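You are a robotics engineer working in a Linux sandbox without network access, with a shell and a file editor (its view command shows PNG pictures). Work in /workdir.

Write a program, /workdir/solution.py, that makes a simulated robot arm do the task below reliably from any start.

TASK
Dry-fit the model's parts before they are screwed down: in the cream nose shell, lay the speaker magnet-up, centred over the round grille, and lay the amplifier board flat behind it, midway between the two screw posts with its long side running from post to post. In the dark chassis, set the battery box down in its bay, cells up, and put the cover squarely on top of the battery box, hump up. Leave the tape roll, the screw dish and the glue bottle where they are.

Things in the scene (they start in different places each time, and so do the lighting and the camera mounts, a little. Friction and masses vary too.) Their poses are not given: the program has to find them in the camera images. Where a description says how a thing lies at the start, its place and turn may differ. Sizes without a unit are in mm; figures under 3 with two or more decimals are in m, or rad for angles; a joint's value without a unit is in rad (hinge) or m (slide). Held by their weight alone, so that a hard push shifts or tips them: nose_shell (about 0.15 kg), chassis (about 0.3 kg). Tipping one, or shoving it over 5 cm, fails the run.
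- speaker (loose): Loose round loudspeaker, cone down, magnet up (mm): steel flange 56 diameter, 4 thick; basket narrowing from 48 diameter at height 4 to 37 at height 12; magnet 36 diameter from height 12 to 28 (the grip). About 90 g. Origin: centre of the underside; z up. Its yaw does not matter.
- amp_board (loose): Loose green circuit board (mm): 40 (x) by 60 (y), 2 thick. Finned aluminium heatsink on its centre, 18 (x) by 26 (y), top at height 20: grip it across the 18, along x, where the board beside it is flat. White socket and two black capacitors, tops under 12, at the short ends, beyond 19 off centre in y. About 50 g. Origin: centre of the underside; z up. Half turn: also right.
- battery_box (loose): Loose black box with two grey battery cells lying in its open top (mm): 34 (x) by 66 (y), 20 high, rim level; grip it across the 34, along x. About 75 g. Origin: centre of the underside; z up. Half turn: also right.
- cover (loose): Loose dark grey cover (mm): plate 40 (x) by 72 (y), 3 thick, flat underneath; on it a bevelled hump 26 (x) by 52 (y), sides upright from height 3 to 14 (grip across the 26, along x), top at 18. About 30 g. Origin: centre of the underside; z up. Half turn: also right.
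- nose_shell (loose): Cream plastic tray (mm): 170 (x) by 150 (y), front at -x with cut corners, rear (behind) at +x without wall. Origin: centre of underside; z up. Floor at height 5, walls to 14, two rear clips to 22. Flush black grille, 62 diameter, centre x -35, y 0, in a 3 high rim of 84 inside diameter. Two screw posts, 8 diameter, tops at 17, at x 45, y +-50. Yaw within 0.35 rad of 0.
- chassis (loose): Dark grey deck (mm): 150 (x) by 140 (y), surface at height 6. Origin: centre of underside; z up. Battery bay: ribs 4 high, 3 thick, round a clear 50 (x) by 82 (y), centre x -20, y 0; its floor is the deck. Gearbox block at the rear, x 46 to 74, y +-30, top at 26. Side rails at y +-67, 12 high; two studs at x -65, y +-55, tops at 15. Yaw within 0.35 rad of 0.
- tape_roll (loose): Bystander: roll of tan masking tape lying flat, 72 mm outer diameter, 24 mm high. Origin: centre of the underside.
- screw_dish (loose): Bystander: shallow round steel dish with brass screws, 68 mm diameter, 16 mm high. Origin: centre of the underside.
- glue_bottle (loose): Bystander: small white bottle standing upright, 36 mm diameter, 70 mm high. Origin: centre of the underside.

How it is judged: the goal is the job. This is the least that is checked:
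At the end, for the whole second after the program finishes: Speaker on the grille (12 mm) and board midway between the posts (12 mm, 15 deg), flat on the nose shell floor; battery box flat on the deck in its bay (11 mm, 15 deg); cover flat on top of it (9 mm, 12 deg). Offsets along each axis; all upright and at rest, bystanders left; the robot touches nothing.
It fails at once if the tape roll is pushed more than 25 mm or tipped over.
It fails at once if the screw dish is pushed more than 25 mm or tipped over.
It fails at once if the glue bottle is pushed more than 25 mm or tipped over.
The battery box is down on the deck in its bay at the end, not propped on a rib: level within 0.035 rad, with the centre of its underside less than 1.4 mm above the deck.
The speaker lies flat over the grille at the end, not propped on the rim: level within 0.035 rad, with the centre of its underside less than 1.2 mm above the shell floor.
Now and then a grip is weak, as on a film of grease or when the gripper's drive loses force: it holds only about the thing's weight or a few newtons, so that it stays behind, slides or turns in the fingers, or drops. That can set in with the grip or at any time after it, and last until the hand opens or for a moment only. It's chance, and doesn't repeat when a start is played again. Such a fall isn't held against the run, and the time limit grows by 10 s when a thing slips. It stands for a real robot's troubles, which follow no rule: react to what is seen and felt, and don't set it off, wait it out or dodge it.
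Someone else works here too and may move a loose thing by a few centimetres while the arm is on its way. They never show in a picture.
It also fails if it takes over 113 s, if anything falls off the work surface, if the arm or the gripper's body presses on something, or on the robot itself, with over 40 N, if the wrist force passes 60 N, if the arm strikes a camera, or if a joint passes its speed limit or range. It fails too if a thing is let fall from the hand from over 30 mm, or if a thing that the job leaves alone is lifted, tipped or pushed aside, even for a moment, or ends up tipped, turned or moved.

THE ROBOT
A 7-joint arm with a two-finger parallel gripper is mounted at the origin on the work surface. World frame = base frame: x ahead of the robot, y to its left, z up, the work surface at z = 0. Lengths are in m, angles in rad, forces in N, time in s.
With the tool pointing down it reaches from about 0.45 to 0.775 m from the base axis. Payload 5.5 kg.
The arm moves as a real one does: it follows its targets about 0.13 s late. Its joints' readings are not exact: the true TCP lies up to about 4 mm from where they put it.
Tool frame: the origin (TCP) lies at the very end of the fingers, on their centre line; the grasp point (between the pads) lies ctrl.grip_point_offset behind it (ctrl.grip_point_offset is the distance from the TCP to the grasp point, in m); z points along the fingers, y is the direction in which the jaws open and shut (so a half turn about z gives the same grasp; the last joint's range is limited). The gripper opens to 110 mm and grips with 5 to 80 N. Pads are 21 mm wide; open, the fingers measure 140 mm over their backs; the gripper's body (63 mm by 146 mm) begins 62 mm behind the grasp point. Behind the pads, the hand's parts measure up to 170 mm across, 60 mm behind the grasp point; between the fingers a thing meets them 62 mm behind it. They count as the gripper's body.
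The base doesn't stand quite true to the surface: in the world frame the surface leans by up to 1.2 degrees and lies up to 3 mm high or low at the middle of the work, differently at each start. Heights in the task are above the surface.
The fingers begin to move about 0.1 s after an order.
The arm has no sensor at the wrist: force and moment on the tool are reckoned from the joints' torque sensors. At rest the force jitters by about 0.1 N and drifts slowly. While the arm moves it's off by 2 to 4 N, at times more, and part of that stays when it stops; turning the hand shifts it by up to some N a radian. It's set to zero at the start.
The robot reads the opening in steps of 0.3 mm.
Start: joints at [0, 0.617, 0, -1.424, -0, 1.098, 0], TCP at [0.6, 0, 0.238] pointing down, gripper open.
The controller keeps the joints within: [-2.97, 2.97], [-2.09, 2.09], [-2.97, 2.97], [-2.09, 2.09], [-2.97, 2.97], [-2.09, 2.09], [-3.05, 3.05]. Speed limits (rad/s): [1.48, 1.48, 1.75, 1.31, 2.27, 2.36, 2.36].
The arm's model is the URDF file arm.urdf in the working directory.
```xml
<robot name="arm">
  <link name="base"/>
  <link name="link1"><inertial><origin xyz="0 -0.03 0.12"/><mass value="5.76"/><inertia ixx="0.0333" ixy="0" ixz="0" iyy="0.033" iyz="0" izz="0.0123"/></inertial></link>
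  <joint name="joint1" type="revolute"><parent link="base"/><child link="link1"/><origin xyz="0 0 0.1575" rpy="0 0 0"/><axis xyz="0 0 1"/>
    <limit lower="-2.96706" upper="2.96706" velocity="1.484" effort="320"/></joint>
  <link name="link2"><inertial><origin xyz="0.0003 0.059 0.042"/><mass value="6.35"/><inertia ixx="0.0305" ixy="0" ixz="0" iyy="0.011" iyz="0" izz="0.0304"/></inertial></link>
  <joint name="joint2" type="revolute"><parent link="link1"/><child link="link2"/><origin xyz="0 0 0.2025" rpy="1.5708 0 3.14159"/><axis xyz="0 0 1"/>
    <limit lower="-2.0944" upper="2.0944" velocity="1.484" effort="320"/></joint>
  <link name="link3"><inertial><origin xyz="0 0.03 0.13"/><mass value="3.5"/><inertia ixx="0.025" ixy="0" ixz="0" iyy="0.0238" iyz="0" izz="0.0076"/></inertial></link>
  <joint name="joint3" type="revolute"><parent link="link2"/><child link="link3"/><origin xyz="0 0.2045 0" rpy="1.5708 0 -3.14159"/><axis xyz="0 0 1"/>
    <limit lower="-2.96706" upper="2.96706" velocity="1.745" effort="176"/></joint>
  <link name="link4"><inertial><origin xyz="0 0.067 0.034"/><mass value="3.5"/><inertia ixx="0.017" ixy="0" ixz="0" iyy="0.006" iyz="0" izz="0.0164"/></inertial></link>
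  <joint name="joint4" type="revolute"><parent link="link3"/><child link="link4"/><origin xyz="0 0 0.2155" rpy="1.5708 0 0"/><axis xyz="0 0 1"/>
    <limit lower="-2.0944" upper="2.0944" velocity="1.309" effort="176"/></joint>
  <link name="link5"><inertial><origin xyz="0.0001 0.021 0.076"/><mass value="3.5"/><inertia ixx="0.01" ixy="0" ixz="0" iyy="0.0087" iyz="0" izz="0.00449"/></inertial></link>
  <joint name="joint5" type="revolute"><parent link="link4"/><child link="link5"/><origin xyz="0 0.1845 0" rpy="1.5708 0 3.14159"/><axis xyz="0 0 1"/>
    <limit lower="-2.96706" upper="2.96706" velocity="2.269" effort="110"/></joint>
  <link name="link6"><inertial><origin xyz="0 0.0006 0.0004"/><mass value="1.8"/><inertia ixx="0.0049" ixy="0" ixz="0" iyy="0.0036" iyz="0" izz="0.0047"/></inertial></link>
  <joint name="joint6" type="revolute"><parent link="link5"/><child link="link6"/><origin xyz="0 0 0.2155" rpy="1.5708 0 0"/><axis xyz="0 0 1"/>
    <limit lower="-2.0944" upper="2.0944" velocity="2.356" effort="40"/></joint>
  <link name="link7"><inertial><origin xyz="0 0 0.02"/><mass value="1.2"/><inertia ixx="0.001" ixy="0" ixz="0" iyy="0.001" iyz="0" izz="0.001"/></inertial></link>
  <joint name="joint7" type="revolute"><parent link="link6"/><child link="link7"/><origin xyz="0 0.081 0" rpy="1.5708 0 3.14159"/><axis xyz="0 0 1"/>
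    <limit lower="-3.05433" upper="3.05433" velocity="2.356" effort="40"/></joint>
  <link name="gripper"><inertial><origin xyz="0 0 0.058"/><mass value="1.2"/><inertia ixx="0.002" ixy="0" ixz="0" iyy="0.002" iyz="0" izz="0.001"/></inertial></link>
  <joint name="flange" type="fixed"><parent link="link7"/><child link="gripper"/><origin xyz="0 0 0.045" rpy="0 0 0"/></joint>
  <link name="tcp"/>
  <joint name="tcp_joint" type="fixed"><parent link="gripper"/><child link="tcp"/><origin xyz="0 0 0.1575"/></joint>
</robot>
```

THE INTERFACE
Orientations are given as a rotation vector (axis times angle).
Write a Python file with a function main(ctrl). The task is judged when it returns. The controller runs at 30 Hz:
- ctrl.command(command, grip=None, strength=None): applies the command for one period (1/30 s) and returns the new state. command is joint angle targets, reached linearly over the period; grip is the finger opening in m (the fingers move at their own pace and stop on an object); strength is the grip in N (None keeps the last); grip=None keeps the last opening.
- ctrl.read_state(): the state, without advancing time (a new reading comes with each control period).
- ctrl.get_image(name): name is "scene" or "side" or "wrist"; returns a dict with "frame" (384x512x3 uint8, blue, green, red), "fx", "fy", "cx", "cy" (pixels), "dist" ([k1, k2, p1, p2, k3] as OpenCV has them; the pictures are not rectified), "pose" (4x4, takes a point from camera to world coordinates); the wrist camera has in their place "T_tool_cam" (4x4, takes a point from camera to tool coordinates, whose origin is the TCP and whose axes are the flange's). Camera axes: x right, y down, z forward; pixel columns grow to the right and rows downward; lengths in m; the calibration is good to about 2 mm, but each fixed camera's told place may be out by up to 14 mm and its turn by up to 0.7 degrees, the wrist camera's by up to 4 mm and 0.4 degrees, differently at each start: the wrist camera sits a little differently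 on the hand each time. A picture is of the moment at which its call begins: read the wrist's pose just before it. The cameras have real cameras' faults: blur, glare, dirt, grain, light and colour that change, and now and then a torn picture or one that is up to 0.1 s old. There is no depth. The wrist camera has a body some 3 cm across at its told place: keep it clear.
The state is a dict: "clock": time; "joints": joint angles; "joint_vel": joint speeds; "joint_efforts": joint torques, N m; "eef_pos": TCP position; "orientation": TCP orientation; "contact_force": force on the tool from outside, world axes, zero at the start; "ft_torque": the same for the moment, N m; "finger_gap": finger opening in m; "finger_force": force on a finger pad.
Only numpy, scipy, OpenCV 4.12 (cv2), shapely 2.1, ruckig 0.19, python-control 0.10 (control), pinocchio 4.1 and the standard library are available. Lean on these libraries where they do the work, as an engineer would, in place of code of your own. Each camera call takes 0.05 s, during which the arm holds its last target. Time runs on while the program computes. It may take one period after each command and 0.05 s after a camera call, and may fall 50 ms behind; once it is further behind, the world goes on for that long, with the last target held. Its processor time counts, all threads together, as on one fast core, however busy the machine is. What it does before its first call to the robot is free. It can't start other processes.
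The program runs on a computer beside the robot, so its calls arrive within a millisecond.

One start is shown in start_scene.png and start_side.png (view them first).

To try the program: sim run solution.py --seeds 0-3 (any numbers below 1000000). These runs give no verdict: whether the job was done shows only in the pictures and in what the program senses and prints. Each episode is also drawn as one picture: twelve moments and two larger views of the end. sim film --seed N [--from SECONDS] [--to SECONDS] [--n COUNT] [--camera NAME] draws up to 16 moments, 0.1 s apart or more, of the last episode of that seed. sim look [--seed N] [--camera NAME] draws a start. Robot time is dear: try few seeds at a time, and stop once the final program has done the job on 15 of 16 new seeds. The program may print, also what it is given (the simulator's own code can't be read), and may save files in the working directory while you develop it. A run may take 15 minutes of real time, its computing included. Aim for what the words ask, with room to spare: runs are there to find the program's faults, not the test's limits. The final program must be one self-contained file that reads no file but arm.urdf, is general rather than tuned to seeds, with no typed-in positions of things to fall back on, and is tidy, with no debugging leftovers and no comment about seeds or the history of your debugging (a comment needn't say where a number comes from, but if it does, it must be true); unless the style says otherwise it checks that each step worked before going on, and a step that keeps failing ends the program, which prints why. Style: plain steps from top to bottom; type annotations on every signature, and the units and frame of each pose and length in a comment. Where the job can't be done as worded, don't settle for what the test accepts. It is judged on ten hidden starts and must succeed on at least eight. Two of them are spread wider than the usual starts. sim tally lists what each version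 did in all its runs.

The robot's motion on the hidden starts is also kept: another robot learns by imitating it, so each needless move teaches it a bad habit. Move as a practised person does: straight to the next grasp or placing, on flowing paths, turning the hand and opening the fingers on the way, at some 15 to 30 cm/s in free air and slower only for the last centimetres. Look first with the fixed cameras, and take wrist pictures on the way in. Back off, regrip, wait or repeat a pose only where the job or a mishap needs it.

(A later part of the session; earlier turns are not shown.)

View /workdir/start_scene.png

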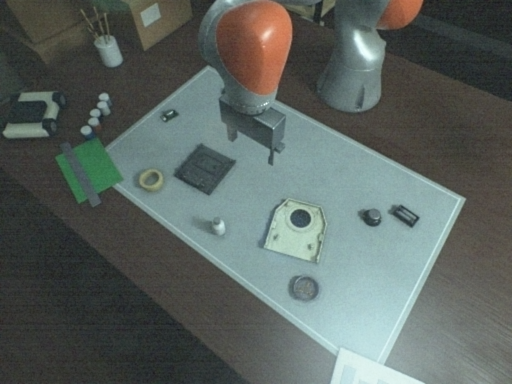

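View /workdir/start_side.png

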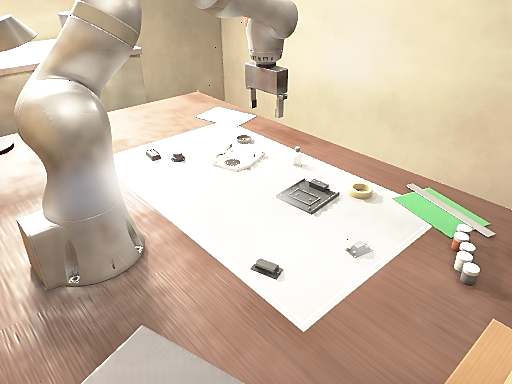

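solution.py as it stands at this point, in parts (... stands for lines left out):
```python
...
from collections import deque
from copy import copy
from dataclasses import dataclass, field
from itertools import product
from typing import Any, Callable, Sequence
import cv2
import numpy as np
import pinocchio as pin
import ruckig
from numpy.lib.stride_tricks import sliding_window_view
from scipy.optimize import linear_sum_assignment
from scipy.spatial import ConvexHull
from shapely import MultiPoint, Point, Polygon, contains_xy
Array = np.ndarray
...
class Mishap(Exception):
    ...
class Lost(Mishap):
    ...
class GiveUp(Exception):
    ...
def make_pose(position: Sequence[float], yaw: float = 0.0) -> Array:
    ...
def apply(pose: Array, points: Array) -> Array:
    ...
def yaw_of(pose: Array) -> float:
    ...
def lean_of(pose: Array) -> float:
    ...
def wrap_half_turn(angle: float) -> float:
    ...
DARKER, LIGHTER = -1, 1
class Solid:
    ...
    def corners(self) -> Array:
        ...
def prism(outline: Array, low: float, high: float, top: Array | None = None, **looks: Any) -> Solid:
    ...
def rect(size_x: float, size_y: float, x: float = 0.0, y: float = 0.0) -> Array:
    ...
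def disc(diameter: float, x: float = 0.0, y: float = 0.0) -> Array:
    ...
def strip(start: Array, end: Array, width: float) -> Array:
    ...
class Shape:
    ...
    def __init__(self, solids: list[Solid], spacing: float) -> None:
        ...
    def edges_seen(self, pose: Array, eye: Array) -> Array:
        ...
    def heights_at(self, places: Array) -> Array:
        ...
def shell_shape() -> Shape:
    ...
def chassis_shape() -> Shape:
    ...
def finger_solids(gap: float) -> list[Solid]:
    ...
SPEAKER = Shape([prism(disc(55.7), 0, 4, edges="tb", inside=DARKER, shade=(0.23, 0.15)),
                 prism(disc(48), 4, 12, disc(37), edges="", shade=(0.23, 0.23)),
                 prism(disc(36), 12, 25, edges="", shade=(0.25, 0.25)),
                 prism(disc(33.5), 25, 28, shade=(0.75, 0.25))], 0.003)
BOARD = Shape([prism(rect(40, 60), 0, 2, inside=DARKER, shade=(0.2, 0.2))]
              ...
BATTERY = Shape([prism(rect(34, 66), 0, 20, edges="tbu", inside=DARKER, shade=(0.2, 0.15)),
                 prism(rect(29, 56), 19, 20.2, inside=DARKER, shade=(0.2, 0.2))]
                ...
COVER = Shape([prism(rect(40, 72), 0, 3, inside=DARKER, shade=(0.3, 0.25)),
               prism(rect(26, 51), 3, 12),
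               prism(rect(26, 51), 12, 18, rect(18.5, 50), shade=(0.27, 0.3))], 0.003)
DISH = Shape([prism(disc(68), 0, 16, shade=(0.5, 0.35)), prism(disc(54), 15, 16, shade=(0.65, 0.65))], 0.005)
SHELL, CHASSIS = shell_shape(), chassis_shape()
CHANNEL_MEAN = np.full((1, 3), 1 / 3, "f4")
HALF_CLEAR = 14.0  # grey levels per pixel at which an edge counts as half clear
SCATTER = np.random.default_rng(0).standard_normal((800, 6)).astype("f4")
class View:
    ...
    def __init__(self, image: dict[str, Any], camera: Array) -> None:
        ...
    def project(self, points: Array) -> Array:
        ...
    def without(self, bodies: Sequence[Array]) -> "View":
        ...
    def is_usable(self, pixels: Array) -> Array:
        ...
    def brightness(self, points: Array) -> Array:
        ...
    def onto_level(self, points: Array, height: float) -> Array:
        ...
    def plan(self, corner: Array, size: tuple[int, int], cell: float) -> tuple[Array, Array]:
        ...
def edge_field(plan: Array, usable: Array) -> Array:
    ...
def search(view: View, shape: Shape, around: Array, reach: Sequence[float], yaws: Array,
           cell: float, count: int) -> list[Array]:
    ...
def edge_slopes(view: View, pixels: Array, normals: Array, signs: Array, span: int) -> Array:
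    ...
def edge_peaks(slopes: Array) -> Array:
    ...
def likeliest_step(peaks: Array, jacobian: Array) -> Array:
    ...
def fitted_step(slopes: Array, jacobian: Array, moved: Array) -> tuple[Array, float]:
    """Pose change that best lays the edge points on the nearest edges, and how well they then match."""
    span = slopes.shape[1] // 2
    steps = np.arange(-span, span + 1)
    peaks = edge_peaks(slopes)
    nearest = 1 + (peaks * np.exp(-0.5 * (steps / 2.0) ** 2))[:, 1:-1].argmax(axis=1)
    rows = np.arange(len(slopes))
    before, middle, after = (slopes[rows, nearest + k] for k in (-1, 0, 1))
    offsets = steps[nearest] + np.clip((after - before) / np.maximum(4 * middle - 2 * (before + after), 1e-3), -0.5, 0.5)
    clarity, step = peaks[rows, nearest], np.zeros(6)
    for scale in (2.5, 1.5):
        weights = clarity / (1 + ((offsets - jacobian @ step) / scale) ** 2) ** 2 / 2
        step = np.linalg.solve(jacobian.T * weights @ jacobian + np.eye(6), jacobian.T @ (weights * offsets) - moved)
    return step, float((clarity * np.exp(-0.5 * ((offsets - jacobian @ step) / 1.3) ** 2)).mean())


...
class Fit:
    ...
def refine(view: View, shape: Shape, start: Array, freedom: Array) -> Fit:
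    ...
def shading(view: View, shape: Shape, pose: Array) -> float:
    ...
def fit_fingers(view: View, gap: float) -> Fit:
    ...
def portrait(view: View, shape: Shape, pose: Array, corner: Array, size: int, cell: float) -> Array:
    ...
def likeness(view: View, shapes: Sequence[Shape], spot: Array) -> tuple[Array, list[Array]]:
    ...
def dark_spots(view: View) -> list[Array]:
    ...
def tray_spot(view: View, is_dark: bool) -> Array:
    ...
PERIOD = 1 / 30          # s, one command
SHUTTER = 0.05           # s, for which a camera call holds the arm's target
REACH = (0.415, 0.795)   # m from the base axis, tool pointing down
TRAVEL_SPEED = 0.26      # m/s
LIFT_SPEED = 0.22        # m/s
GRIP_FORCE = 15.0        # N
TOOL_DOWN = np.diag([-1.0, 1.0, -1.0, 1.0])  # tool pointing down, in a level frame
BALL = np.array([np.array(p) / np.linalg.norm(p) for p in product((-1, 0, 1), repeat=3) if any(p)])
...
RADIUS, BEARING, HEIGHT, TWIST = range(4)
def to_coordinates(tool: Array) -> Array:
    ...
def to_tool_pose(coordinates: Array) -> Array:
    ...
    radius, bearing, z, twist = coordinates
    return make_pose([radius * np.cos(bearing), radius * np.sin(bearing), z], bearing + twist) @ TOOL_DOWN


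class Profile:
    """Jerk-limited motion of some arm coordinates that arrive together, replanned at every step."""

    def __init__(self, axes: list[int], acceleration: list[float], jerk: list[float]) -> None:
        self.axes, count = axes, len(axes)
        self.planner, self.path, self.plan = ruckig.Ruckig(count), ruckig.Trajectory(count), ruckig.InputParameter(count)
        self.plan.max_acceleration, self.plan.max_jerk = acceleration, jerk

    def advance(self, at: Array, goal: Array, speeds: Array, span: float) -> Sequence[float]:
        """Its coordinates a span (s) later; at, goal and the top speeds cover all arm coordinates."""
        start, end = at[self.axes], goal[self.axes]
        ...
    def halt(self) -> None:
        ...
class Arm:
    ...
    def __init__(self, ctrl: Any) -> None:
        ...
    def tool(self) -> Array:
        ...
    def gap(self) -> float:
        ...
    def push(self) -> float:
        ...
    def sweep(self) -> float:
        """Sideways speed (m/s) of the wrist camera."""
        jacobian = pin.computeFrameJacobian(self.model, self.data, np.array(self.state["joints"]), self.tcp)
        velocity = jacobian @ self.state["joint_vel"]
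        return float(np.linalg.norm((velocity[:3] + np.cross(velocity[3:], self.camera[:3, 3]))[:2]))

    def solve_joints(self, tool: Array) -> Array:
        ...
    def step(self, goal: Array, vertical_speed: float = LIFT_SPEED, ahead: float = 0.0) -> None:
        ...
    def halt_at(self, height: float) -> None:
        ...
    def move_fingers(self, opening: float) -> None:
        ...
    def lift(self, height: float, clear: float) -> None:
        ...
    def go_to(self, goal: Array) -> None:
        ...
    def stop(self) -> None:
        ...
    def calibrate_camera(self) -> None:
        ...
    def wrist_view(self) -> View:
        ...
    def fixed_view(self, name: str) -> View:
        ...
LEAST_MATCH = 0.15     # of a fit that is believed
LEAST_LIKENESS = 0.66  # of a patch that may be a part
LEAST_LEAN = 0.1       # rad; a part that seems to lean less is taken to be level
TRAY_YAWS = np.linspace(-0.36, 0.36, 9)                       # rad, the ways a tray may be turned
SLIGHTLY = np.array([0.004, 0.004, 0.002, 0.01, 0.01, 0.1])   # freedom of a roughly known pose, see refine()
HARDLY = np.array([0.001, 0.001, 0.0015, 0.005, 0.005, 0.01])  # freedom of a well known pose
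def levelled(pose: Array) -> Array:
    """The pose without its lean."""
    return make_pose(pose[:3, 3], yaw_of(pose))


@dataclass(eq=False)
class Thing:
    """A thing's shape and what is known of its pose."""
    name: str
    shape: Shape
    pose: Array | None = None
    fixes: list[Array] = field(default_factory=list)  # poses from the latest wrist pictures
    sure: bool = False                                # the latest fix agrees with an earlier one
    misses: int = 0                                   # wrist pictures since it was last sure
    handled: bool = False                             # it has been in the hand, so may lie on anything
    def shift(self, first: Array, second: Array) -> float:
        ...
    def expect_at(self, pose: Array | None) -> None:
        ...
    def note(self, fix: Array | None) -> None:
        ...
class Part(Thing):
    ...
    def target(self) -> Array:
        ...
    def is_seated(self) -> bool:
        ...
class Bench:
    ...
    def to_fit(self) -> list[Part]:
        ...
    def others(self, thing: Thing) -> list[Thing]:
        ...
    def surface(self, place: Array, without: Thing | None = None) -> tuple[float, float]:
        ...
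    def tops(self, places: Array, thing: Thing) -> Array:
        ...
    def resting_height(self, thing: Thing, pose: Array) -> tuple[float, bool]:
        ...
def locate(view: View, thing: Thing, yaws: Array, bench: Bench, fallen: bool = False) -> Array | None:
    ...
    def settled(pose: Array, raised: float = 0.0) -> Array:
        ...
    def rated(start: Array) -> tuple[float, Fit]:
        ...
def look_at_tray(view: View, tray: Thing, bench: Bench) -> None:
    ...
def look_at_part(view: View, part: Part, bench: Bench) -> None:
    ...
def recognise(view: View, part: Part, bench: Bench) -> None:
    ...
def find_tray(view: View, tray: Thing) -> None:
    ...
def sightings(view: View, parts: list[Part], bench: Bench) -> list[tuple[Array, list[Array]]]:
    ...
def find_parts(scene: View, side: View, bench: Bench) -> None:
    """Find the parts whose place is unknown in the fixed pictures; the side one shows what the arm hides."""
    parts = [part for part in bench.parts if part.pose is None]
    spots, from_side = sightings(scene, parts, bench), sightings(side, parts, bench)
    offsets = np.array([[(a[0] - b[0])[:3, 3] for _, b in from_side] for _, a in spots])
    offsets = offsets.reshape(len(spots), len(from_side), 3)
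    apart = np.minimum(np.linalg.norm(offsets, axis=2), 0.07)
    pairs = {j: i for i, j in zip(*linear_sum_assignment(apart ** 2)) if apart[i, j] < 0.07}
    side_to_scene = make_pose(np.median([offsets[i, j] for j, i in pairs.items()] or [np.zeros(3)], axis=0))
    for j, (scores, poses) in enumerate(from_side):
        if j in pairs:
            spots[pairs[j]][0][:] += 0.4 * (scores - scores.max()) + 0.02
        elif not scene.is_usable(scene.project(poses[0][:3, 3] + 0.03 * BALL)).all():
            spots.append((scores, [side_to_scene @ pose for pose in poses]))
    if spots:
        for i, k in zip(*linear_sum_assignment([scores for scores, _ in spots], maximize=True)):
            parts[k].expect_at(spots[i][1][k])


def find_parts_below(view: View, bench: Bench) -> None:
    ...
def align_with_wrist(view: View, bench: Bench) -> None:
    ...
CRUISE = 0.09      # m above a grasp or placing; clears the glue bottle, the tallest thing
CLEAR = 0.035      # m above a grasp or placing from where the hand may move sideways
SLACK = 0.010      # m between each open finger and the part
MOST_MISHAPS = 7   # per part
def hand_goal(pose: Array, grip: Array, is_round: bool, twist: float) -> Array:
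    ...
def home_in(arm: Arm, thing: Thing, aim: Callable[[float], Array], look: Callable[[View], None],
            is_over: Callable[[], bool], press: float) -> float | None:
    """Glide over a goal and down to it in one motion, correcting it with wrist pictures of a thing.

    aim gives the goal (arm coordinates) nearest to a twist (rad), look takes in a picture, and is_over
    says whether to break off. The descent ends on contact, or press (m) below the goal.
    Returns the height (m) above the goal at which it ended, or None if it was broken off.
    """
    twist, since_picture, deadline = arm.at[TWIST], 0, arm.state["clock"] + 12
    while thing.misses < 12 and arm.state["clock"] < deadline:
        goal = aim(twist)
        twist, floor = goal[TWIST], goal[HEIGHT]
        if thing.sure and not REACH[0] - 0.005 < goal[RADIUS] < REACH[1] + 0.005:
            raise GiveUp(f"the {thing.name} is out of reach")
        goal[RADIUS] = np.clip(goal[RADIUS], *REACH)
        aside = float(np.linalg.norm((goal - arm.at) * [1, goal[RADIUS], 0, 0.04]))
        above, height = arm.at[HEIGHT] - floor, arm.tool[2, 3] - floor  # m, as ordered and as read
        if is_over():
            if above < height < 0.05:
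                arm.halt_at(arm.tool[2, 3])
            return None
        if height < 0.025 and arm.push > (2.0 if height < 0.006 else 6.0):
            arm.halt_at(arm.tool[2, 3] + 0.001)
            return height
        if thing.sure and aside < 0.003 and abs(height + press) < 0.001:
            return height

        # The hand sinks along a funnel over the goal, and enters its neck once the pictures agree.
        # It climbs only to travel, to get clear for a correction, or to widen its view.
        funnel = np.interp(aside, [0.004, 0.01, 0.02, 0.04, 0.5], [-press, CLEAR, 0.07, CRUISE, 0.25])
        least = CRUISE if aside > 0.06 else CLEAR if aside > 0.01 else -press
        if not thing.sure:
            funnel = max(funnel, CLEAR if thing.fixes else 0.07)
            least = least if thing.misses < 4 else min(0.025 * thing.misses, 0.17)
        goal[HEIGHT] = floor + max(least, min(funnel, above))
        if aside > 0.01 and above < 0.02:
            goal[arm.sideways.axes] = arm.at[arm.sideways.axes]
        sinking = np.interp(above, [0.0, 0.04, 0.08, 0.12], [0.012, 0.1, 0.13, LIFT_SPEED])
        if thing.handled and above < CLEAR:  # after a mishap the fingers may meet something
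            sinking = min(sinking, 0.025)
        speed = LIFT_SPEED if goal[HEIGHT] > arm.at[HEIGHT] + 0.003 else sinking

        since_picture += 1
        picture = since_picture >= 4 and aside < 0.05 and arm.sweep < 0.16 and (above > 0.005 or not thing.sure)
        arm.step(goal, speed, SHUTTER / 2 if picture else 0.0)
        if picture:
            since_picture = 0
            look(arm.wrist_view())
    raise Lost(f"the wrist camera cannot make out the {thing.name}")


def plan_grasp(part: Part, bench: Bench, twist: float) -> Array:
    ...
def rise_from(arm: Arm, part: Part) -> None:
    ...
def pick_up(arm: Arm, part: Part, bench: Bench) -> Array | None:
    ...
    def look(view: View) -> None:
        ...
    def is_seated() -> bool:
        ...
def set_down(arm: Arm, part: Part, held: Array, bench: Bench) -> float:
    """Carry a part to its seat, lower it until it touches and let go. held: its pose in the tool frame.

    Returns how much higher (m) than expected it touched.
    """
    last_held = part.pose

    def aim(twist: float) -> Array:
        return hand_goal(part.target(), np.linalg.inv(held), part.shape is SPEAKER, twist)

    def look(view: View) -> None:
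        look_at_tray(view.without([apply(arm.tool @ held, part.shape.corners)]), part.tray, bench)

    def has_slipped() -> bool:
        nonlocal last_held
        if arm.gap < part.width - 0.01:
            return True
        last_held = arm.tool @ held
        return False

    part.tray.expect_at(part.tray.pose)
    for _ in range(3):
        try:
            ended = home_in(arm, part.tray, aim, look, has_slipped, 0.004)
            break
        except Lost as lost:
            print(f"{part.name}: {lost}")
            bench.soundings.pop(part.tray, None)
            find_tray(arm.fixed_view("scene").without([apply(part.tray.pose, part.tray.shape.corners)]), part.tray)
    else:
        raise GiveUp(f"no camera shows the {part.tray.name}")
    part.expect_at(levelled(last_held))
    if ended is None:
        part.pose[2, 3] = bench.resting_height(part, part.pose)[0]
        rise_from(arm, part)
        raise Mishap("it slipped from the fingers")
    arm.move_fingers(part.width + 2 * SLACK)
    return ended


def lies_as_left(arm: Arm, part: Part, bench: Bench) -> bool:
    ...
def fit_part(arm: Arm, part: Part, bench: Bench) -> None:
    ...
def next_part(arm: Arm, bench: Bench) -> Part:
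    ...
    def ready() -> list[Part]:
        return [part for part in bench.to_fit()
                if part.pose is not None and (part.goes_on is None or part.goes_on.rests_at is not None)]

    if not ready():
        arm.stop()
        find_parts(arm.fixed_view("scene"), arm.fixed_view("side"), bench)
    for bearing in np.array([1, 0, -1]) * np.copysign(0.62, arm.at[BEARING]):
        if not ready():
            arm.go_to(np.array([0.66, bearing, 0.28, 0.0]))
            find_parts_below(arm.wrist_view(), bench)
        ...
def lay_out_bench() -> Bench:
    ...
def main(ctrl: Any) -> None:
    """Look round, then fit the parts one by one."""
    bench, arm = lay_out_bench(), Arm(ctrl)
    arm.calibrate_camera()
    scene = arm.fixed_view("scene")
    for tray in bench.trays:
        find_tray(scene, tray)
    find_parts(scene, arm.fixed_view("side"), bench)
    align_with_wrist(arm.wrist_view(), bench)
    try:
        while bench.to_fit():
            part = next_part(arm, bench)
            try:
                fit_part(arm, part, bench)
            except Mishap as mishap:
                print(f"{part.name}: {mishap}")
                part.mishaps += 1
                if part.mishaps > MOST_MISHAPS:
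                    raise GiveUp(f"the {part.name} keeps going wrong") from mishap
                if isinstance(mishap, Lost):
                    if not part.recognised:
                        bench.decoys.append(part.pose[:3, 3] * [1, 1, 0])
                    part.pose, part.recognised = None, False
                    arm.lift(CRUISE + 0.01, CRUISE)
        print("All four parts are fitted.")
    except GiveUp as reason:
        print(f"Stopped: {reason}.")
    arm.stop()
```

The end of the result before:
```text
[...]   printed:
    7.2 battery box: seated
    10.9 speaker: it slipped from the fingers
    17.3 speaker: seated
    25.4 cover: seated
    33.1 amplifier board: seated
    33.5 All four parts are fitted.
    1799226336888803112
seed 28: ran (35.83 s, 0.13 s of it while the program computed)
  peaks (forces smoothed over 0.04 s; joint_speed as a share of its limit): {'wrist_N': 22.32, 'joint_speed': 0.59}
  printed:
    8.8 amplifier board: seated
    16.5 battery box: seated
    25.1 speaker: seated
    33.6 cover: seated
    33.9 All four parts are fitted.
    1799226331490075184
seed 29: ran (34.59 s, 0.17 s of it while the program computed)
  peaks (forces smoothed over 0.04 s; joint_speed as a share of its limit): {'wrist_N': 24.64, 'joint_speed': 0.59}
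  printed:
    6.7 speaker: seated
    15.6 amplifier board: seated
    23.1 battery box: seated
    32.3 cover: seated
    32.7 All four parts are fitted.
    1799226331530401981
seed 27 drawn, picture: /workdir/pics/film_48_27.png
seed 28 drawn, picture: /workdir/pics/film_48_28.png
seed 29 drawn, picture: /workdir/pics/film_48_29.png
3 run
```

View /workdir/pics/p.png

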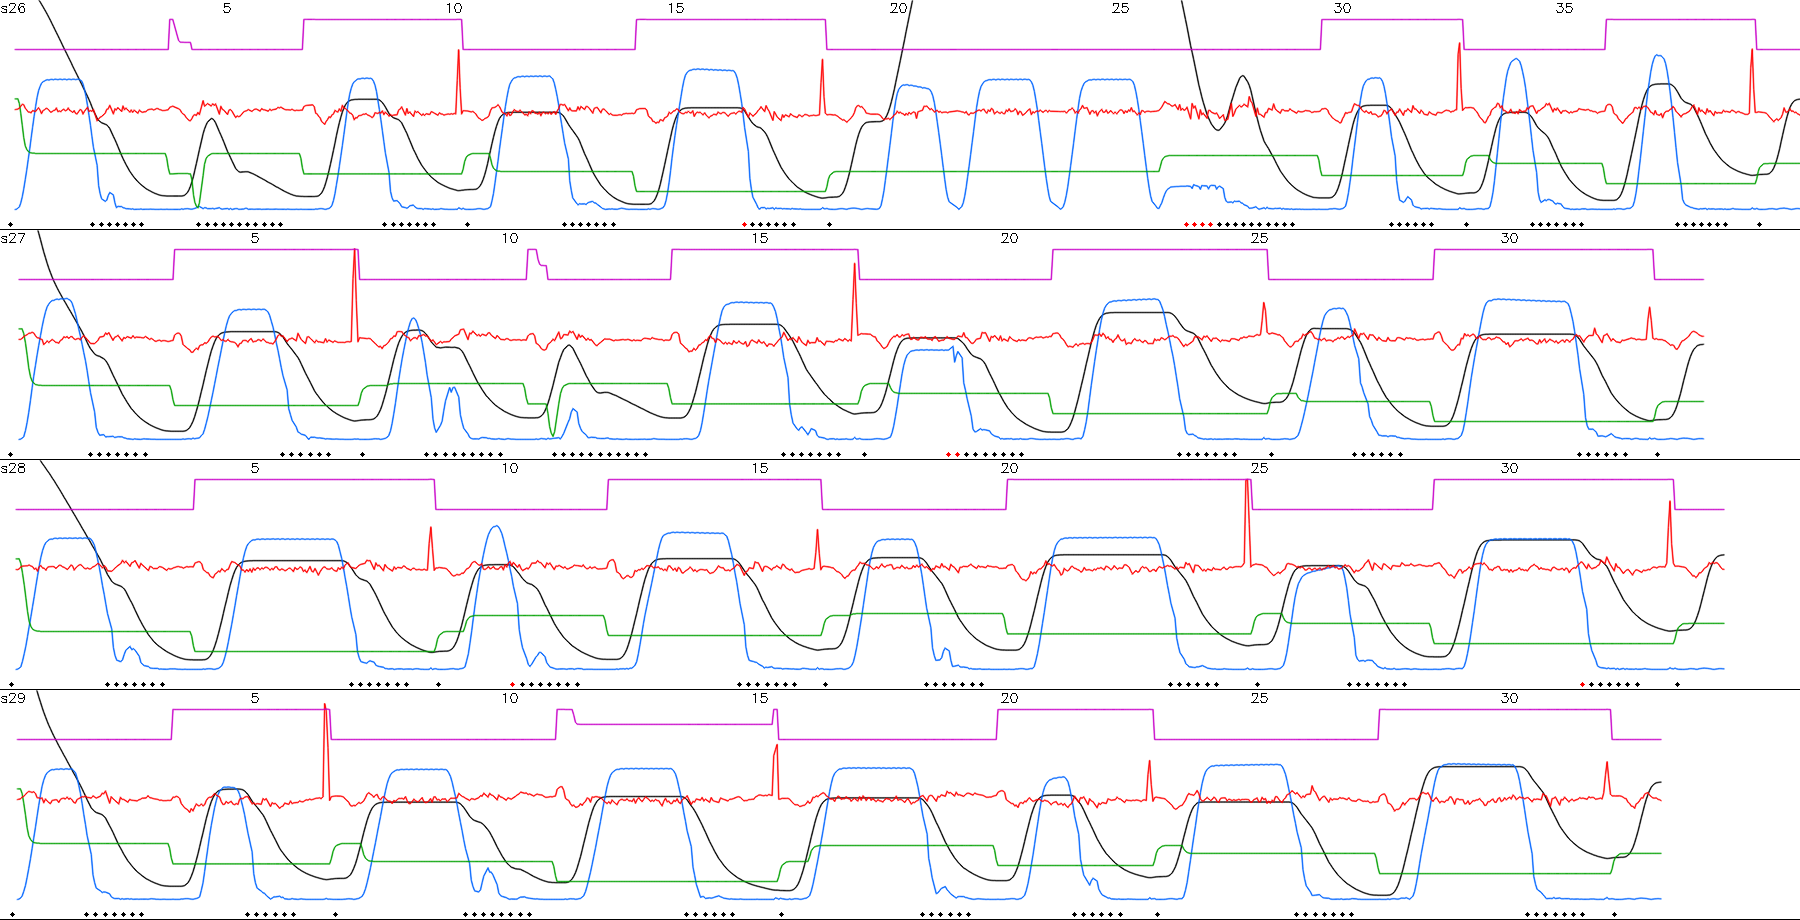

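```bash
cd /workdir && export OMP_NUM_THREADS=1 OPENBLAS_NUM_THREADS=1; python3 - <<'E'
exec(open('dev/ed.py').read())
rep('''    handled: bool = False ''','''    dubious: bool = False                             # its sighting may be the glue bottle's shadow
    handled: bool = False ''')
rep('''            parts[k].expect_at(spots[i][1][k])
''','''            parts[k].expect_at(spots[i][1][k])
            parts[k].dubious = spots[i][0][k] < (0.78 if parts[k].shape is BATTERY else 0.88)
''')
rep("CLEAR if thing.fixes else 0.07)","0.07 if thing.dubious and not thing.fixes else CLEAR)")
rep('''"""Sideways speed (m/s) of the wrist camera."""''','''"""Speed (m/s) of the wrist camera as it blurs pictures; motion along the tool counts for less."""''')
rep('''        return float(np.linalg.norm((velocity[:3] + np.cross(velocity[3:], self.camera[:3, 3]))[:2]))
''','''        x, y, z = velocity[:3] + np.cross(velocity[3:], self.camera[:3, 3])
        return float(max(np.hypot(x, y), 0.8 * abs(z)))
''')
save()
E
python3 -m pyflakes solution.py 2>&1 | head; awk 'length>120{print FILENAME": "FNR": "length}' solution.py; grep -n -A0 -Pzo '\n\n\n\n' solution.py | wc -c; wc -l solution.py; sed -n '/^LEAST_MATCH/,/^def home_in/p' solution.py
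```

View /workdir/pics/film_48_27.png

```text
solution.py: 361: 121
solution.py: 533: 121
0
1214 solution.py
LEAST_MATCH = 0.15     # of a fit that is believed
LEAST_LIKENESS = 0.66  # of a patch that may be a part
LEAST_LEAN = 0.1       # rad; a part that seems to lean less is taken to be level
TRAY_YAWS = np.linspace(-0.36, 0.36, 9)                       # rad, the ways a tray may be turned
SLIGHTLY = np.array([0.004, 0.004, 0.002, 0.01, 0.01, 0.1])   # freedom of a roughly known pose, see refine()
HARDLY = np.array([0.001, 0.001, 0.0015, 0.005, 0.005, 0.01])  # freedom of a well known pose


def levelled(pose: Array) -> Array:
    """The pose without its lean."""
    return make_pose(pose[:3, 3], yaw_of(pose))


@dataclass(eq=False)
class Thing:
    """A thing's shape and what is known of its pose."""
    name: str
    shape: Shape
    pose: Array | None = None
    fixes: list[Array] = field(default_factory=list)  # poses from the latest wrist pictures
    sure: bool = False                                # the latest fix agrees with an earlier one
    misses: int = 0                                   # wrist pictures since it was last sure
    dubious: bool = False                             # its sighting may be the glue bottle's shadow
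    handled: bool = False                             # it has been in the hand, so may lie on anything

    def shift(self, first: Array, second: Array) -> float:
        """Largest sideways distance (m) of a point of the thing between two poses."""
        turn = 0.0 if self.shape is SPEAKER else wrap_half_turn(yaw_of(first) - yaw_of(second))
        return float(np.linalg.norm((first - second)[:2, 3]) + abs(turn) * self.shape.radius)

    def expect_at(self, pose: Array | None) -> None:
        """Start afresh from a guessed pose."""
        self.pose, self.fixes, self.sure, self.misses = pose, [], False, 0

    def note(self, fix: Array | None) -> None:
        """Take in the pose from a wrist picture; one that stands alone may be from a late or torn picture."""
        agreeing = [old for old in self.fixes[-2:] if fix is not None
                    and self.shift(fix, old) < 0.005 and abs(fix[2, 3] - old[2, 3]) < 0.005]
        was_sure, self.sure = self.sure, bool(agreeing)
        self.misses = 0 if self.sure else self.misses + 1
        if fix is None:
            return
        self.fixes.append(fix)
        if self.sure or not was_sure:
            self.pose = fix.copy()
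            self.pose[:3, 3] = np.median([pose[:3, 3] for pose in agreeing + [fix]], axis=0)


@dataclass(eq=False, kw_only=True)
class Part(Thing):
    """A thing to be fitted; the jaws close along its x axis."""
    tray: Thing
    seat: Array                        # pose it should have, in its tray's frame
    width: float                       # m across the grip
    tip_heights: tuple[float, float]   # m above its underside: usual and highest place of the fingertips
    tolerance: float = 0.007           # m that any point of it may be off its seat
    goes_on: "Part | None" = None
    rests_at: Array | None = None      # pose in its tray's frame, once it is seen to be seated
    recognised: bool = False           # a wrist picture has shown that it is this part
    mishaps: int = 0

    def target(self) -> Array:
        """Pose at which to set it down."""
        if self.goes_on is None:
            return self.tray.pose @ self.seat
        below = self.goes_on.rests_at
        return self.tray.pose @ make_pose([*below[:2, 3], self.seat[2, 3]], yaw_of(below))

    def is_seated(self) -> bool:
        """Whether it lies where it belongs, close enough to be clear of ribs and rims."""
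        target = self.target()
        return (self.shift(self.pose, target) < self.tolerance and lean_of(self.pose) < LEAST_LEAN
                and abs(self.pose[2, 3] - target[2, 3]) < 0.005)


@dataclass
class Bench:
    """The things of the job and the surface they lie on."""
    trays: list[Thing]
    parts: list[Part]
    soundings: dict[Thing, Array] = field(default_factory=dict)  # m, world: where each met the surface
    decoys: list[Array] = field(default_factory=list)            # m, world: patches that proved to be no part

    def to_fit(self) -> list[Part]:
        """Parts not yet seated."""
        return [part for part in self.parts if part.rests_at is None]

    def others(self, thing: Thing) -> list[Thing]:
        """All the other things that have been found."""
        return [other for other in self.trays + self.parts if other is not thing and other.pose is not None]

    def surface(self, place: Array, without: Thing | None = None) -> tuple[float, float]:
        """Height of the surface at a place (x, y in m, world) and its uncertainty (both m)."""
        points = np.array([point for thing, point in self.soundings.items() if thing is not without]).reshape(-1, 3)
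        middle, noise = np.array([np.mean(REACH), 0.0]), 0.0015
        terms = np.c_[np.ones(len(points)), points[:, :2] - middle]
        covariance = np.linalg.inv(np.diag(np.array([0.003, 0.012, 0.012]) ** -2) + terms.T @ terms / noise ** 2)
        here = np.r_[1.0, place - middle]
        return here @ covariance @ terms.T @ points[:, 2] / noise ** 2, np.sqrt(here @ covariance @ here + noise ** 2)

    def tops(self, places: Array, thing: Thing) -> Array:
        """Height (m, world) of the surface, or whatever else than the thing lies on it, at places (m, world)."""
        centre = places[:, :2].mean(axis=0)
        heights = np.full(len(places), self.surface(centre)[0])
        for other in self.others(thing):
            if np.linalg.norm(other.pose[:2, 3] - centre) < other.shape.radius + 0.06:
                local = apply(np.linalg.inv(levelled(other.pose)), places)[:, :2]
                heights = np.maximum(heights, other.pose[2, 3] + other.shape.heights_at(local))
        return heights

    def resting_height(self, thing: Thing, pose: Array) -> tuple[float, bool]:
        """Height (m, world) at which a thing so posed would rest, and whether it would stay so."""
        if not thing.handled:
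            return self.surface(pose[:2, 3], thing)[0], True
        underside = apply(pose, thing.shape.underside)
        gaps = underside[:, 2] - self.tops(underside, thing)
        contacts = MultiPoint(underside[gaps < gaps.min() + 0.0015, :2]).convex_hull
        return pose[2, 3] - gaps.min(), contacts.distance(Point(pose[:2, 3])) < 0.004


def locate(view: View, thing: Thing, yaws: Array, bench: Bench, fallen: bool = False) -> Array | None:
    """Pose of a thing near where it is expected in a wrist picture, if it shows. A fallen part may lean."""
    reach = min(0.06 + 0.01 * thing.misses, 0.12)
    surface, doubt = bench.surface(thing.pose[:2, 3], thing)  # doubt: m, of its resting height
    if thing.handled and bench.resting_height(thing, thing.pose)[0] > surface + 0.004:
        doubt = 0.001  # on a tray, whose height has been measured

    def settled(pose: Array, raised: float = 0.0) -> Array:
        """The pose slid along the line of sight to its resting height, plus raised (m)."""
        sight = pose[:3, 3] - view.eye
        rise = bench.resting_height(thing, pose)[0] + raised - pose[2, 3]
        return make_pose(sight * rise / sight[2]) @ pose

    def rated(start: Array) -> tuple[float, Fit]:
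        """The fit from a start, and its worth: less if it is far off, leans, or could not be at rest."""
        lean = 0.08 if lean_of(start) > LEAST_LEAN else 0.012
        fit = refine(view, thing.shape, start, np.array([0.008, 0.008, 1.5 * doubt, lean, lean, 0.2]))
        height, stable = bench.resting_height(thing, fit.pose)
        afloat = (fit.pose[2, 3] - height) / (0.002 + 2 * doubt)
        astray = np.linalg.norm((fit.pose - thing.pose)[:2, 3]) / (1.2 * reach)
        odds = np.exp(-0.5 * (afloat ** 2 + astray ** 2)) * (1 if stable else 0.65) * (1 - 0.4 * lean_of(fit.pose))
        if fallen:  # the edges of a tray can pass for a part's
            odds *= shading(view, thing.shape, fit.pose)
        return fit.match * np.sqrt(fit.in_view) * odds, fit

    expected = settled(thing.pose) if thing.fixes else make_pose(
        [0, 0, bench.resting_height(thing, thing.pose)[0] - thing.pose[2, 3]]) @ thing.pose
    found = search(view, thing.shape, expected[:3, 3], (reach, reach), yaws, 0.0025, 3 if fallen else 2)
    fits = [rated(start) for start in [expected] + [settled(pose) for pose in found]]
    best = max(fits, key=lambda fit: fit[0])[1].pose
    starts = [settled(best, raised) for raised in (-1.5 * doubt, 1.5 * doubt)]
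    if fallen:
        leans = [np.r_[0, 0, 0, tip, 0] for tip in ((0.2, 0), (-0.2, 0), (0, 0.2), (0, -0.2))]
        starts += [settled(levelled(best) @ pin.exp6(tip).homogeneous) for tip in leans]
    worth, fit = max(fits + [rated(start) for start in starts], key=lambda fit: fit[0])
    if fit.match < LEAST_MATCH or worth < LEAST_MATCH / 2:
        return None
    return fit.pose if lean_of(fit.pose) > LEAST_LEAN else levelled(fit.pose)


def look_at_tray(view: View, tray: Thing, bench: Bench) -> None:
    """Update the pose of a tray, and of the parts seated in it, from a wrist picture."""
    seated = [part for part in bench.parts if part.tray is tray and part.rests_at is not None]
    view = view.without([apply(part.pose, part.shape.corners) for part in seated])
    yaws = yaw_of(tray.pose) + np.linspace(-0.16, 0.16, 5) if tray.misses < 3 else TRAY_YAWS
    tray.note(locate(view, tray, yaws, bench))
    if tray.sure:
        bench.soundings[tray] = tray.pose[:3, 3].copy()
    for part in seated:
        part.pose = tray.pose @ part.rests_at


def look_at_part(view: View, part: Part, bench: Bench) -> None:
    """Update the pose of a part from a wrist picture."""
    yaws = np.zeros(1) if part.shape is SPEAKER else np.arange(16) * np.pi / 16
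    if part.handled:
        for tray in bench.trays:
            if not tray.sure and np.linalg.norm((tray.pose - part.pose)[:2, 3]) < tray.shape.radius:
                look_at_tray(view, tray, bench)
        below = part.goes_on
        if below is not None and refine(view, below.shape, below.pose, SLIGHTLY).match > 0.18:
            view = view.without([apply(below.pose, below.shape.corners)])  # lying bare, it could pass for the part
        part.note(locate(view, part, yaws, bench, fallen=True))
        return
    known = bench.trays + [other for other in bench.parts if other.recognised and other is not part]
    view = view.without([apply(other.pose, other.shape.corners) for other in known])
    part.note(locate(view, part, yaws, bench))
    if part.sure:
        if not part.recognised:
            recognise(view, part, bench)
        bench.soundings[part] = part.pose[:3, 3].copy()


def recognise(view: View, part: Part, bench: Bench) -> None:
    """Check close up which part this is; if the fixed cameras mixed two up, exchange them."""
    doubtful = [other for other in bench.parts if not (other.recognised or other.handled)]
    shapes = [other.shape for other in doubtful] + [DISH]
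    scores, poses = likeness(view, shapes, part.pose[:3, 3])
    scores += [refine(view, shape, pose, SLIGHTLY).match / 2 for shape, pose in zip(shapes, poses)]
    scores[doubtful.index(part)] += 0.06  # the fixed cameras' say
    best = scores.argmax()
    if best == len(doubtful) or scores[best] < LEAST_LIKENESS + LEAST_MATCH:
        raise Lost("the thing taken for it is no part")
    actual = doubtful[best]
    actual.recognised = True
    if actual is not part:
        part.expect_at(actual.pose)
        actual.expect_at(poses[best])
        raise Mishap(f"the thing taken for it is the {actual.name}")


def find_tray(view: View, tray: Thing) -> None:
    """Find a tray in a picture from a fixed camera, first by its colour and then by its edges."""
    is_dark = tray.shape is CHASSIS
    reach = (0.022, 0.022) if is_dark else (0.055, 0.035)  # m; the shell's grille shifts its cream patch
    tray.expect_at(search(view, tray.shape, tray_spot(view, is_dark), reach, TRAY_YAWS, 0.003, 1)[0])


def sightings(view: View, parts: list[Part], bench: Bench) -> list[tuple[Array, list[Array]]]:
    """For each dark patch that may be one of the parts, its likeness to each and the pose it would have."""
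    view = view.without([apply(thing.pose, thing.shape.corners) for thing in bench.trays + bench.parts
                         if thing.pose is not None])
    spots = [spot for spot in dark_spots(view) if all(np.linalg.norm(spot - decoy) > 0.045 for decoy in bench.decoys)]
    found = []
    for spot in spots[:10]:
        scores, poses = likeness(view, [part.shape for part in parts] + [DISH], spot)
        scores -= np.interp(np.linalg.norm(spot), [0.772, 0.78], [0.0, 0.22])  # out of easy reach, so unlikely
        if scores[:-1].max() > max(LEAST_LIKENESS, scores[-1]):
            found.append((scores[:-1], poses[:-1]))
    return found


def find_parts(scene: View, side: View, bench: Bench) -> None:
    """Find the parts whose place is unknown in the fixed pictures; the side one shows what the arm hides."""
    parts = [part for part in bench.parts if part.pose is None]
    spots, from_side = sightings(scene, parts, bench), sightings(side, parts, bench)
    offsets = np.array([[(a[0] - b[0])[:3, 3] for _, b in from_side] for _, a in spots])
    offsets = offsets.reshape(len(spots), len(from_side), 3)
    apart = np.minimum(np.linalg.norm(offsets, axis=2), 0.07)
    pairs = {j: i for i, j in zip(*linear_sum_assignment(apart ** 2)) if apart[i, j] < 0.07}
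    side_to_scene = make_pose(np.median([offsets[i, j] for j, i in pairs.items()] or [np.zeros(3)], axis=0))
    for j, (scores, poses) in enumerate(from_side):
        if j in pairs:
            spots[pairs[j]][0][:] += 0.4 * (scores - scores.max()) + 0.02
        elif not scene.is_usable(scene.project(poses[0][:3, 3] + 0.03 * BALL)).all():
            spots.append((scores, [side_to_scene @ pose for pose in poses]))
    if spots:
        for i, k in zip(*linear_sum_assignment([scores for scores, _ in spots], maximize=True)):
            parts[k].expect_at(spots[i][1][k])
            parts[k].dubious = spots[i][0][k] < (0.78 if parts[k].shape is BATTERY else 0.88)


def find_parts_below(view: View, bench: Bench) -> None:
    """Find parts whose place is unknown in a wrist picture taken from high up."""
    parts = [part for part in bench.parts if part.pose is None]
    for scores, poses in sightings(view, parts, bench):
        part, pose = parts[scores.argmax()], poses[scores.argmax()]
        if refine(view, part.shape, pose, SLIGHTLY).match > 0.22:  # a shadow has no sharp edges
            part.expect_at(pose)


def align_with_wrist(view: View, bench: Bench) -> None:
    """Take out the scene camera's offset, as shown by the trays that are also in a wrist picture."""
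    fixes = {tray: locate(view, tray, yaw_of(tray.pose) + np.linspace(-0.08, 0.08, 3), bench) for tray in bench.trays
             if view.is_usable(view.project(apply(tray.pose, tray.shape.points))).mean() > 0.4}
    fixes = {tray: fix for tray, fix in fixes.items() if fix is not None and tray.shift(fix, tray.pose) < 0.04}
    if fixes:
        offset = make_pose(np.mean([(fix - tray.pose)[:3, 3] for tray, fix in fixes.items()], axis=0))
        for thing in bench.trays + bench.parts:
            if thing.pose is not None:
                thing.expect_at(fixes.get(thing, offset @ thing.pose))
        bench.soundings.update({tray: fix[:3, 3].copy() for tray, fix in fixes.items()})


# ---------------------------------------------------------------- the steps of the job

CRUISE = 0.09      # m above a grasp or placing; clears the glue bottle, the tallest thing
CLEAR = 0.035      # m above a grasp or placing from where the hand may move sideways
SLACK = 0.010      # m between each open finger and the part
MOST_MISHAPS = 7   # per part


def hand_goal(pose: Array, grip: Array, is_round: bool, twist: float) -> Array:
    """Arm coordinates for a part at a level pose, turned as near to a twist (rad) as its symmetry allows.

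    grip: pose of the tool in the part's frame.
    """
    plain = to_coordinates(pose @ grip)[TWIST]
    wanted = twist if is_round else twist + wrap_half_turn(plain - twist)
    if abs(wanted) > 2.9:
        wanted -= np.copysign(np.pi, wanted)
    return to_coordinates(pose @ make_pose([0, 0, 0], wanted - plain) @ grip)


def home_in(arm: Arm, thing: Thing, aim: Callable[[float], Array], look: Callable[[View], None],
```

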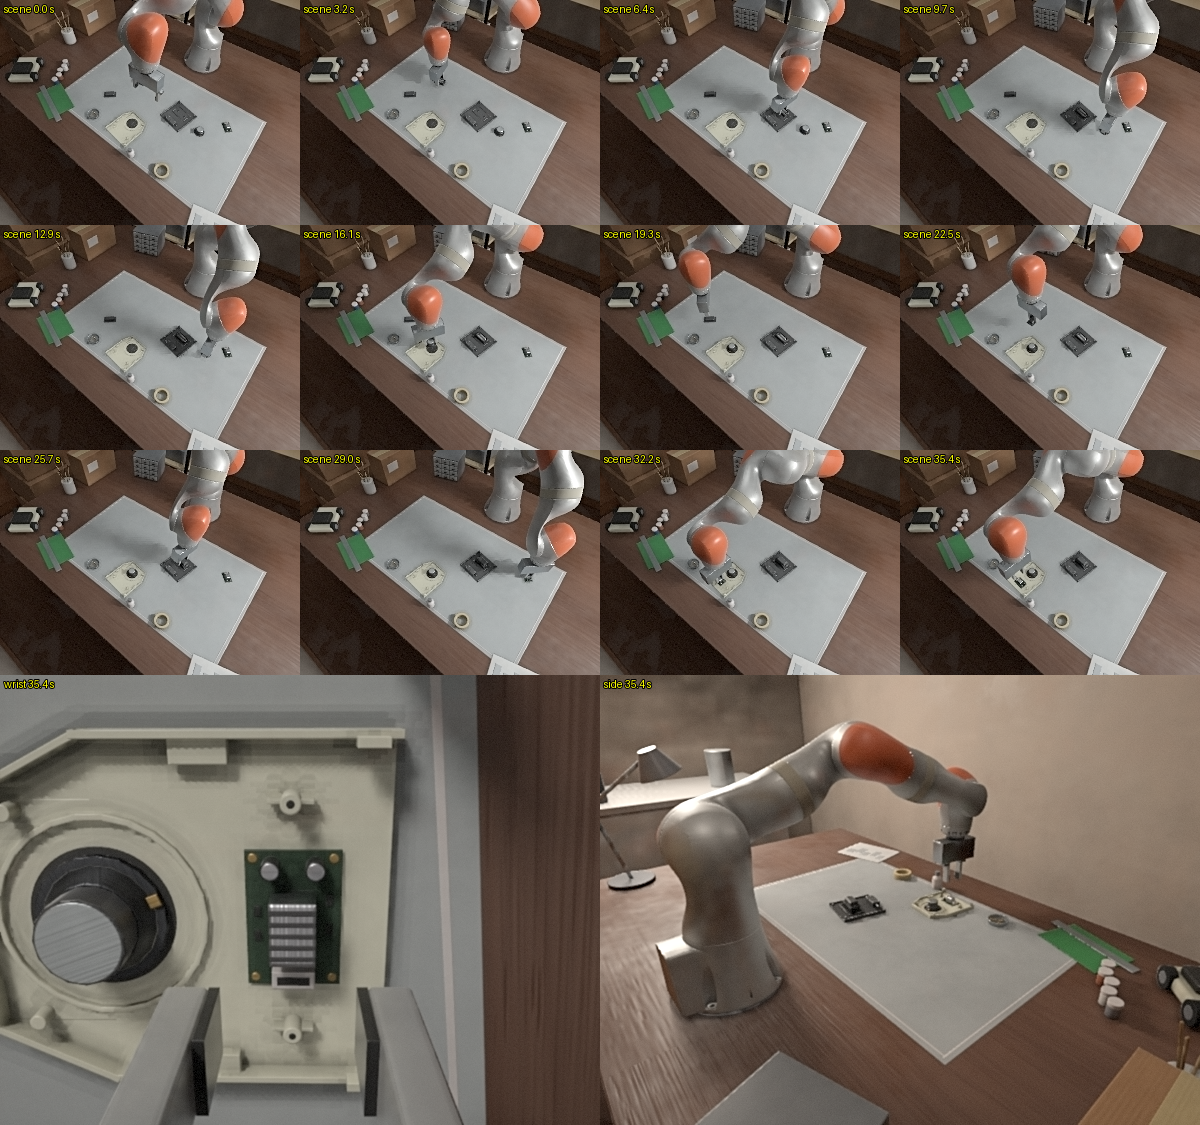

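```bash
cd /workdir && python3 - <<'E'
exec(open('dev/ed.py').read())
rep('''    offsets = steps[nearest] + np.clip((after - before) / np.maximum(4 * middle - 2 * (before + after), 1e-3), -0.5, 0.5)
''','''    bend = np.maximum(4 * middle - 2 * (before + after), 1e-3)
    offsets = steps[nearest] + np.clip((after - before) / bend, -0.5, 0.5)
''')
rep('''        self.planner, self.path, self.plan = ruckig.Ruckig(count), ruckig.Trajectory(count), ruckig.InputParameter(count)
''','''        self.planner, self.path = ruckig.Ruckig(count), ruckig.Trajectory(count)
        self.plan = ruckig.InputParameter(count)
''')
rep('''    def __init__(self, axes: list[int], acceleration: list[float], jerk: list[float]) -> None:
''','''    def __init__(self, axes: list[int], acceleration: list[float], jerk: list[float]) -> None:
        """acceleration, jerk: limits for each of the axes (m or rad, per s squared and cubed)."""
''')
between('TRAY_YAWS = ','\n\ndef levelled','''TRAY_YAWS = np.linspace(-0.36, 0.36, 9)  # rad, the ways a tray may be turned

# Freedom (m and rad, see refine) of a pose that is roughly known, and of one that is well known.
SLIGHTLY = np.array([0.004, 0.004, 0.002, 0.01, 0.01, 0.1])
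HARDLY = np.array([0.001, 0.001, 0.0015, 0.005, 0.005, 0.01])
''')
rep('''            parts[k].dubious = spots[i][0][k] < (0.78 if parts[k].shape is BATTERY else 0.88)
''','''            parts[k].dubious = spots[i][0][k] < (0.78 if parts[k].shape is BATTERY else 0.88)  # as a shadow may score
''')
rep('''                    arm.lift(CRUISE + 0.01, CRUISE)
''','''                    arm.lift(CRUISE + 0.01, CRUISE)  # above the glue bottle, which may stand close by
''')
rep('''            arm.go_to(np.array([0.66, bearing, 0.28, 0.0]))
''','''            arm.go_to(np.array([0.66, bearing, 0.28, 0.0]))  # arm coordinates with a wide view
''')
rep('''    last_held = part.pose

''','''    last_held = part.pose  # where it was when last felt between the fingers

''')
save()
E
awk 'length>120{print FILENAME": "FNR": "length}' solution.py; python3 - <<'E'
import ast,re
src=open('/workdir/solution.py').read(); t=ast.parse(src)
for n in ast.walk(t):
    if isinstance(n,ast.FunctionDef):
        if n.returns is None or any(a.annotation is None and a.arg!='self' for a in n.args.args): print('unannotated',n.name)
        if len(re.findall(r'\b'+n.name+r'\b',src))<2: print('unused',n.name)
    if isinstance(n,(ast.Import,ast.ImportFrom)):
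        for a in n.names:
            k=a.asname or a.name
            if len(re.findall(r'\b'+k+r'\b',src))<2: print('unused import',k)
for k in re.findall(r'^([A-Z_]+) =',src,re.M):
    if len(re.findall(r'\b'+k+r'\b',src))<2: print('unused',k)
E
grep -n -i -e seed -e debug solution.py; sim run solution.py --seeds 100-103
```

```text
unused main
seed 100: ran (30.48 s, 0.18 s of it while the program computed)
  peaks (forces smoothed over 0.04 s; joint_speed as a share of its limit): {'wrist_N': 24.22, 'joint_speed': 0.66}
  printed:
    speaker: seated
    battery box: seated
    cover: seated
    amplifier board: seated
    All four parts are fitted.
seed 101: ran (30.23 s, 0.08 s of it while the program computed)
  peaks (forces smoothed over 0.04 s; joint_speed as a share of its limit): {'wrist_N': 24.47, 'joint_speed': 0.55}
  printed:
    battery box: seated
    cover: seated
    amplifier board: seated
    speaker: seated
    All four parts are fitted.
seed 102: ran (30.68 s, 0.15 s of it while the program computed)
  peaks (forces smoothed over 0.04 s; joint_speed as a share of its limit): {'wrist_N': 22.42, 'joint_speed': 0.65}; upsets: ['speaker was moved 26 mm at 1.2 s']
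  printed:
    speaker: seated
    amplifier board: seated
    battery box: seated
    cover: seated
    All four parts are fitted.
seed 103: ran (29.71 s, 0.06 s of it while the program computed)
  peaks (forces smoothed over 0.04 s; joint_speed as a share of its limit): {'wrist_N': 20.34, 'joint_speed': 0.57}; upsets: ['speaker was moved 18 mm at 0.8 s']
  printed:
    speaker: seated
    amplifier board: seated
    battery box: seated
    cover: seated
    All four parts are fitted.
seed 100 drawn, picture: /workdir/pics/film_52_100.png
seed 101 drawn, picture: /workdir/pics/film_52_101.png
seed 102 drawn, picture: /workdir/pics/film_52_102.png
seed 103 drawn, picture: /workdir/pics/film_52_103.png
4 run
```

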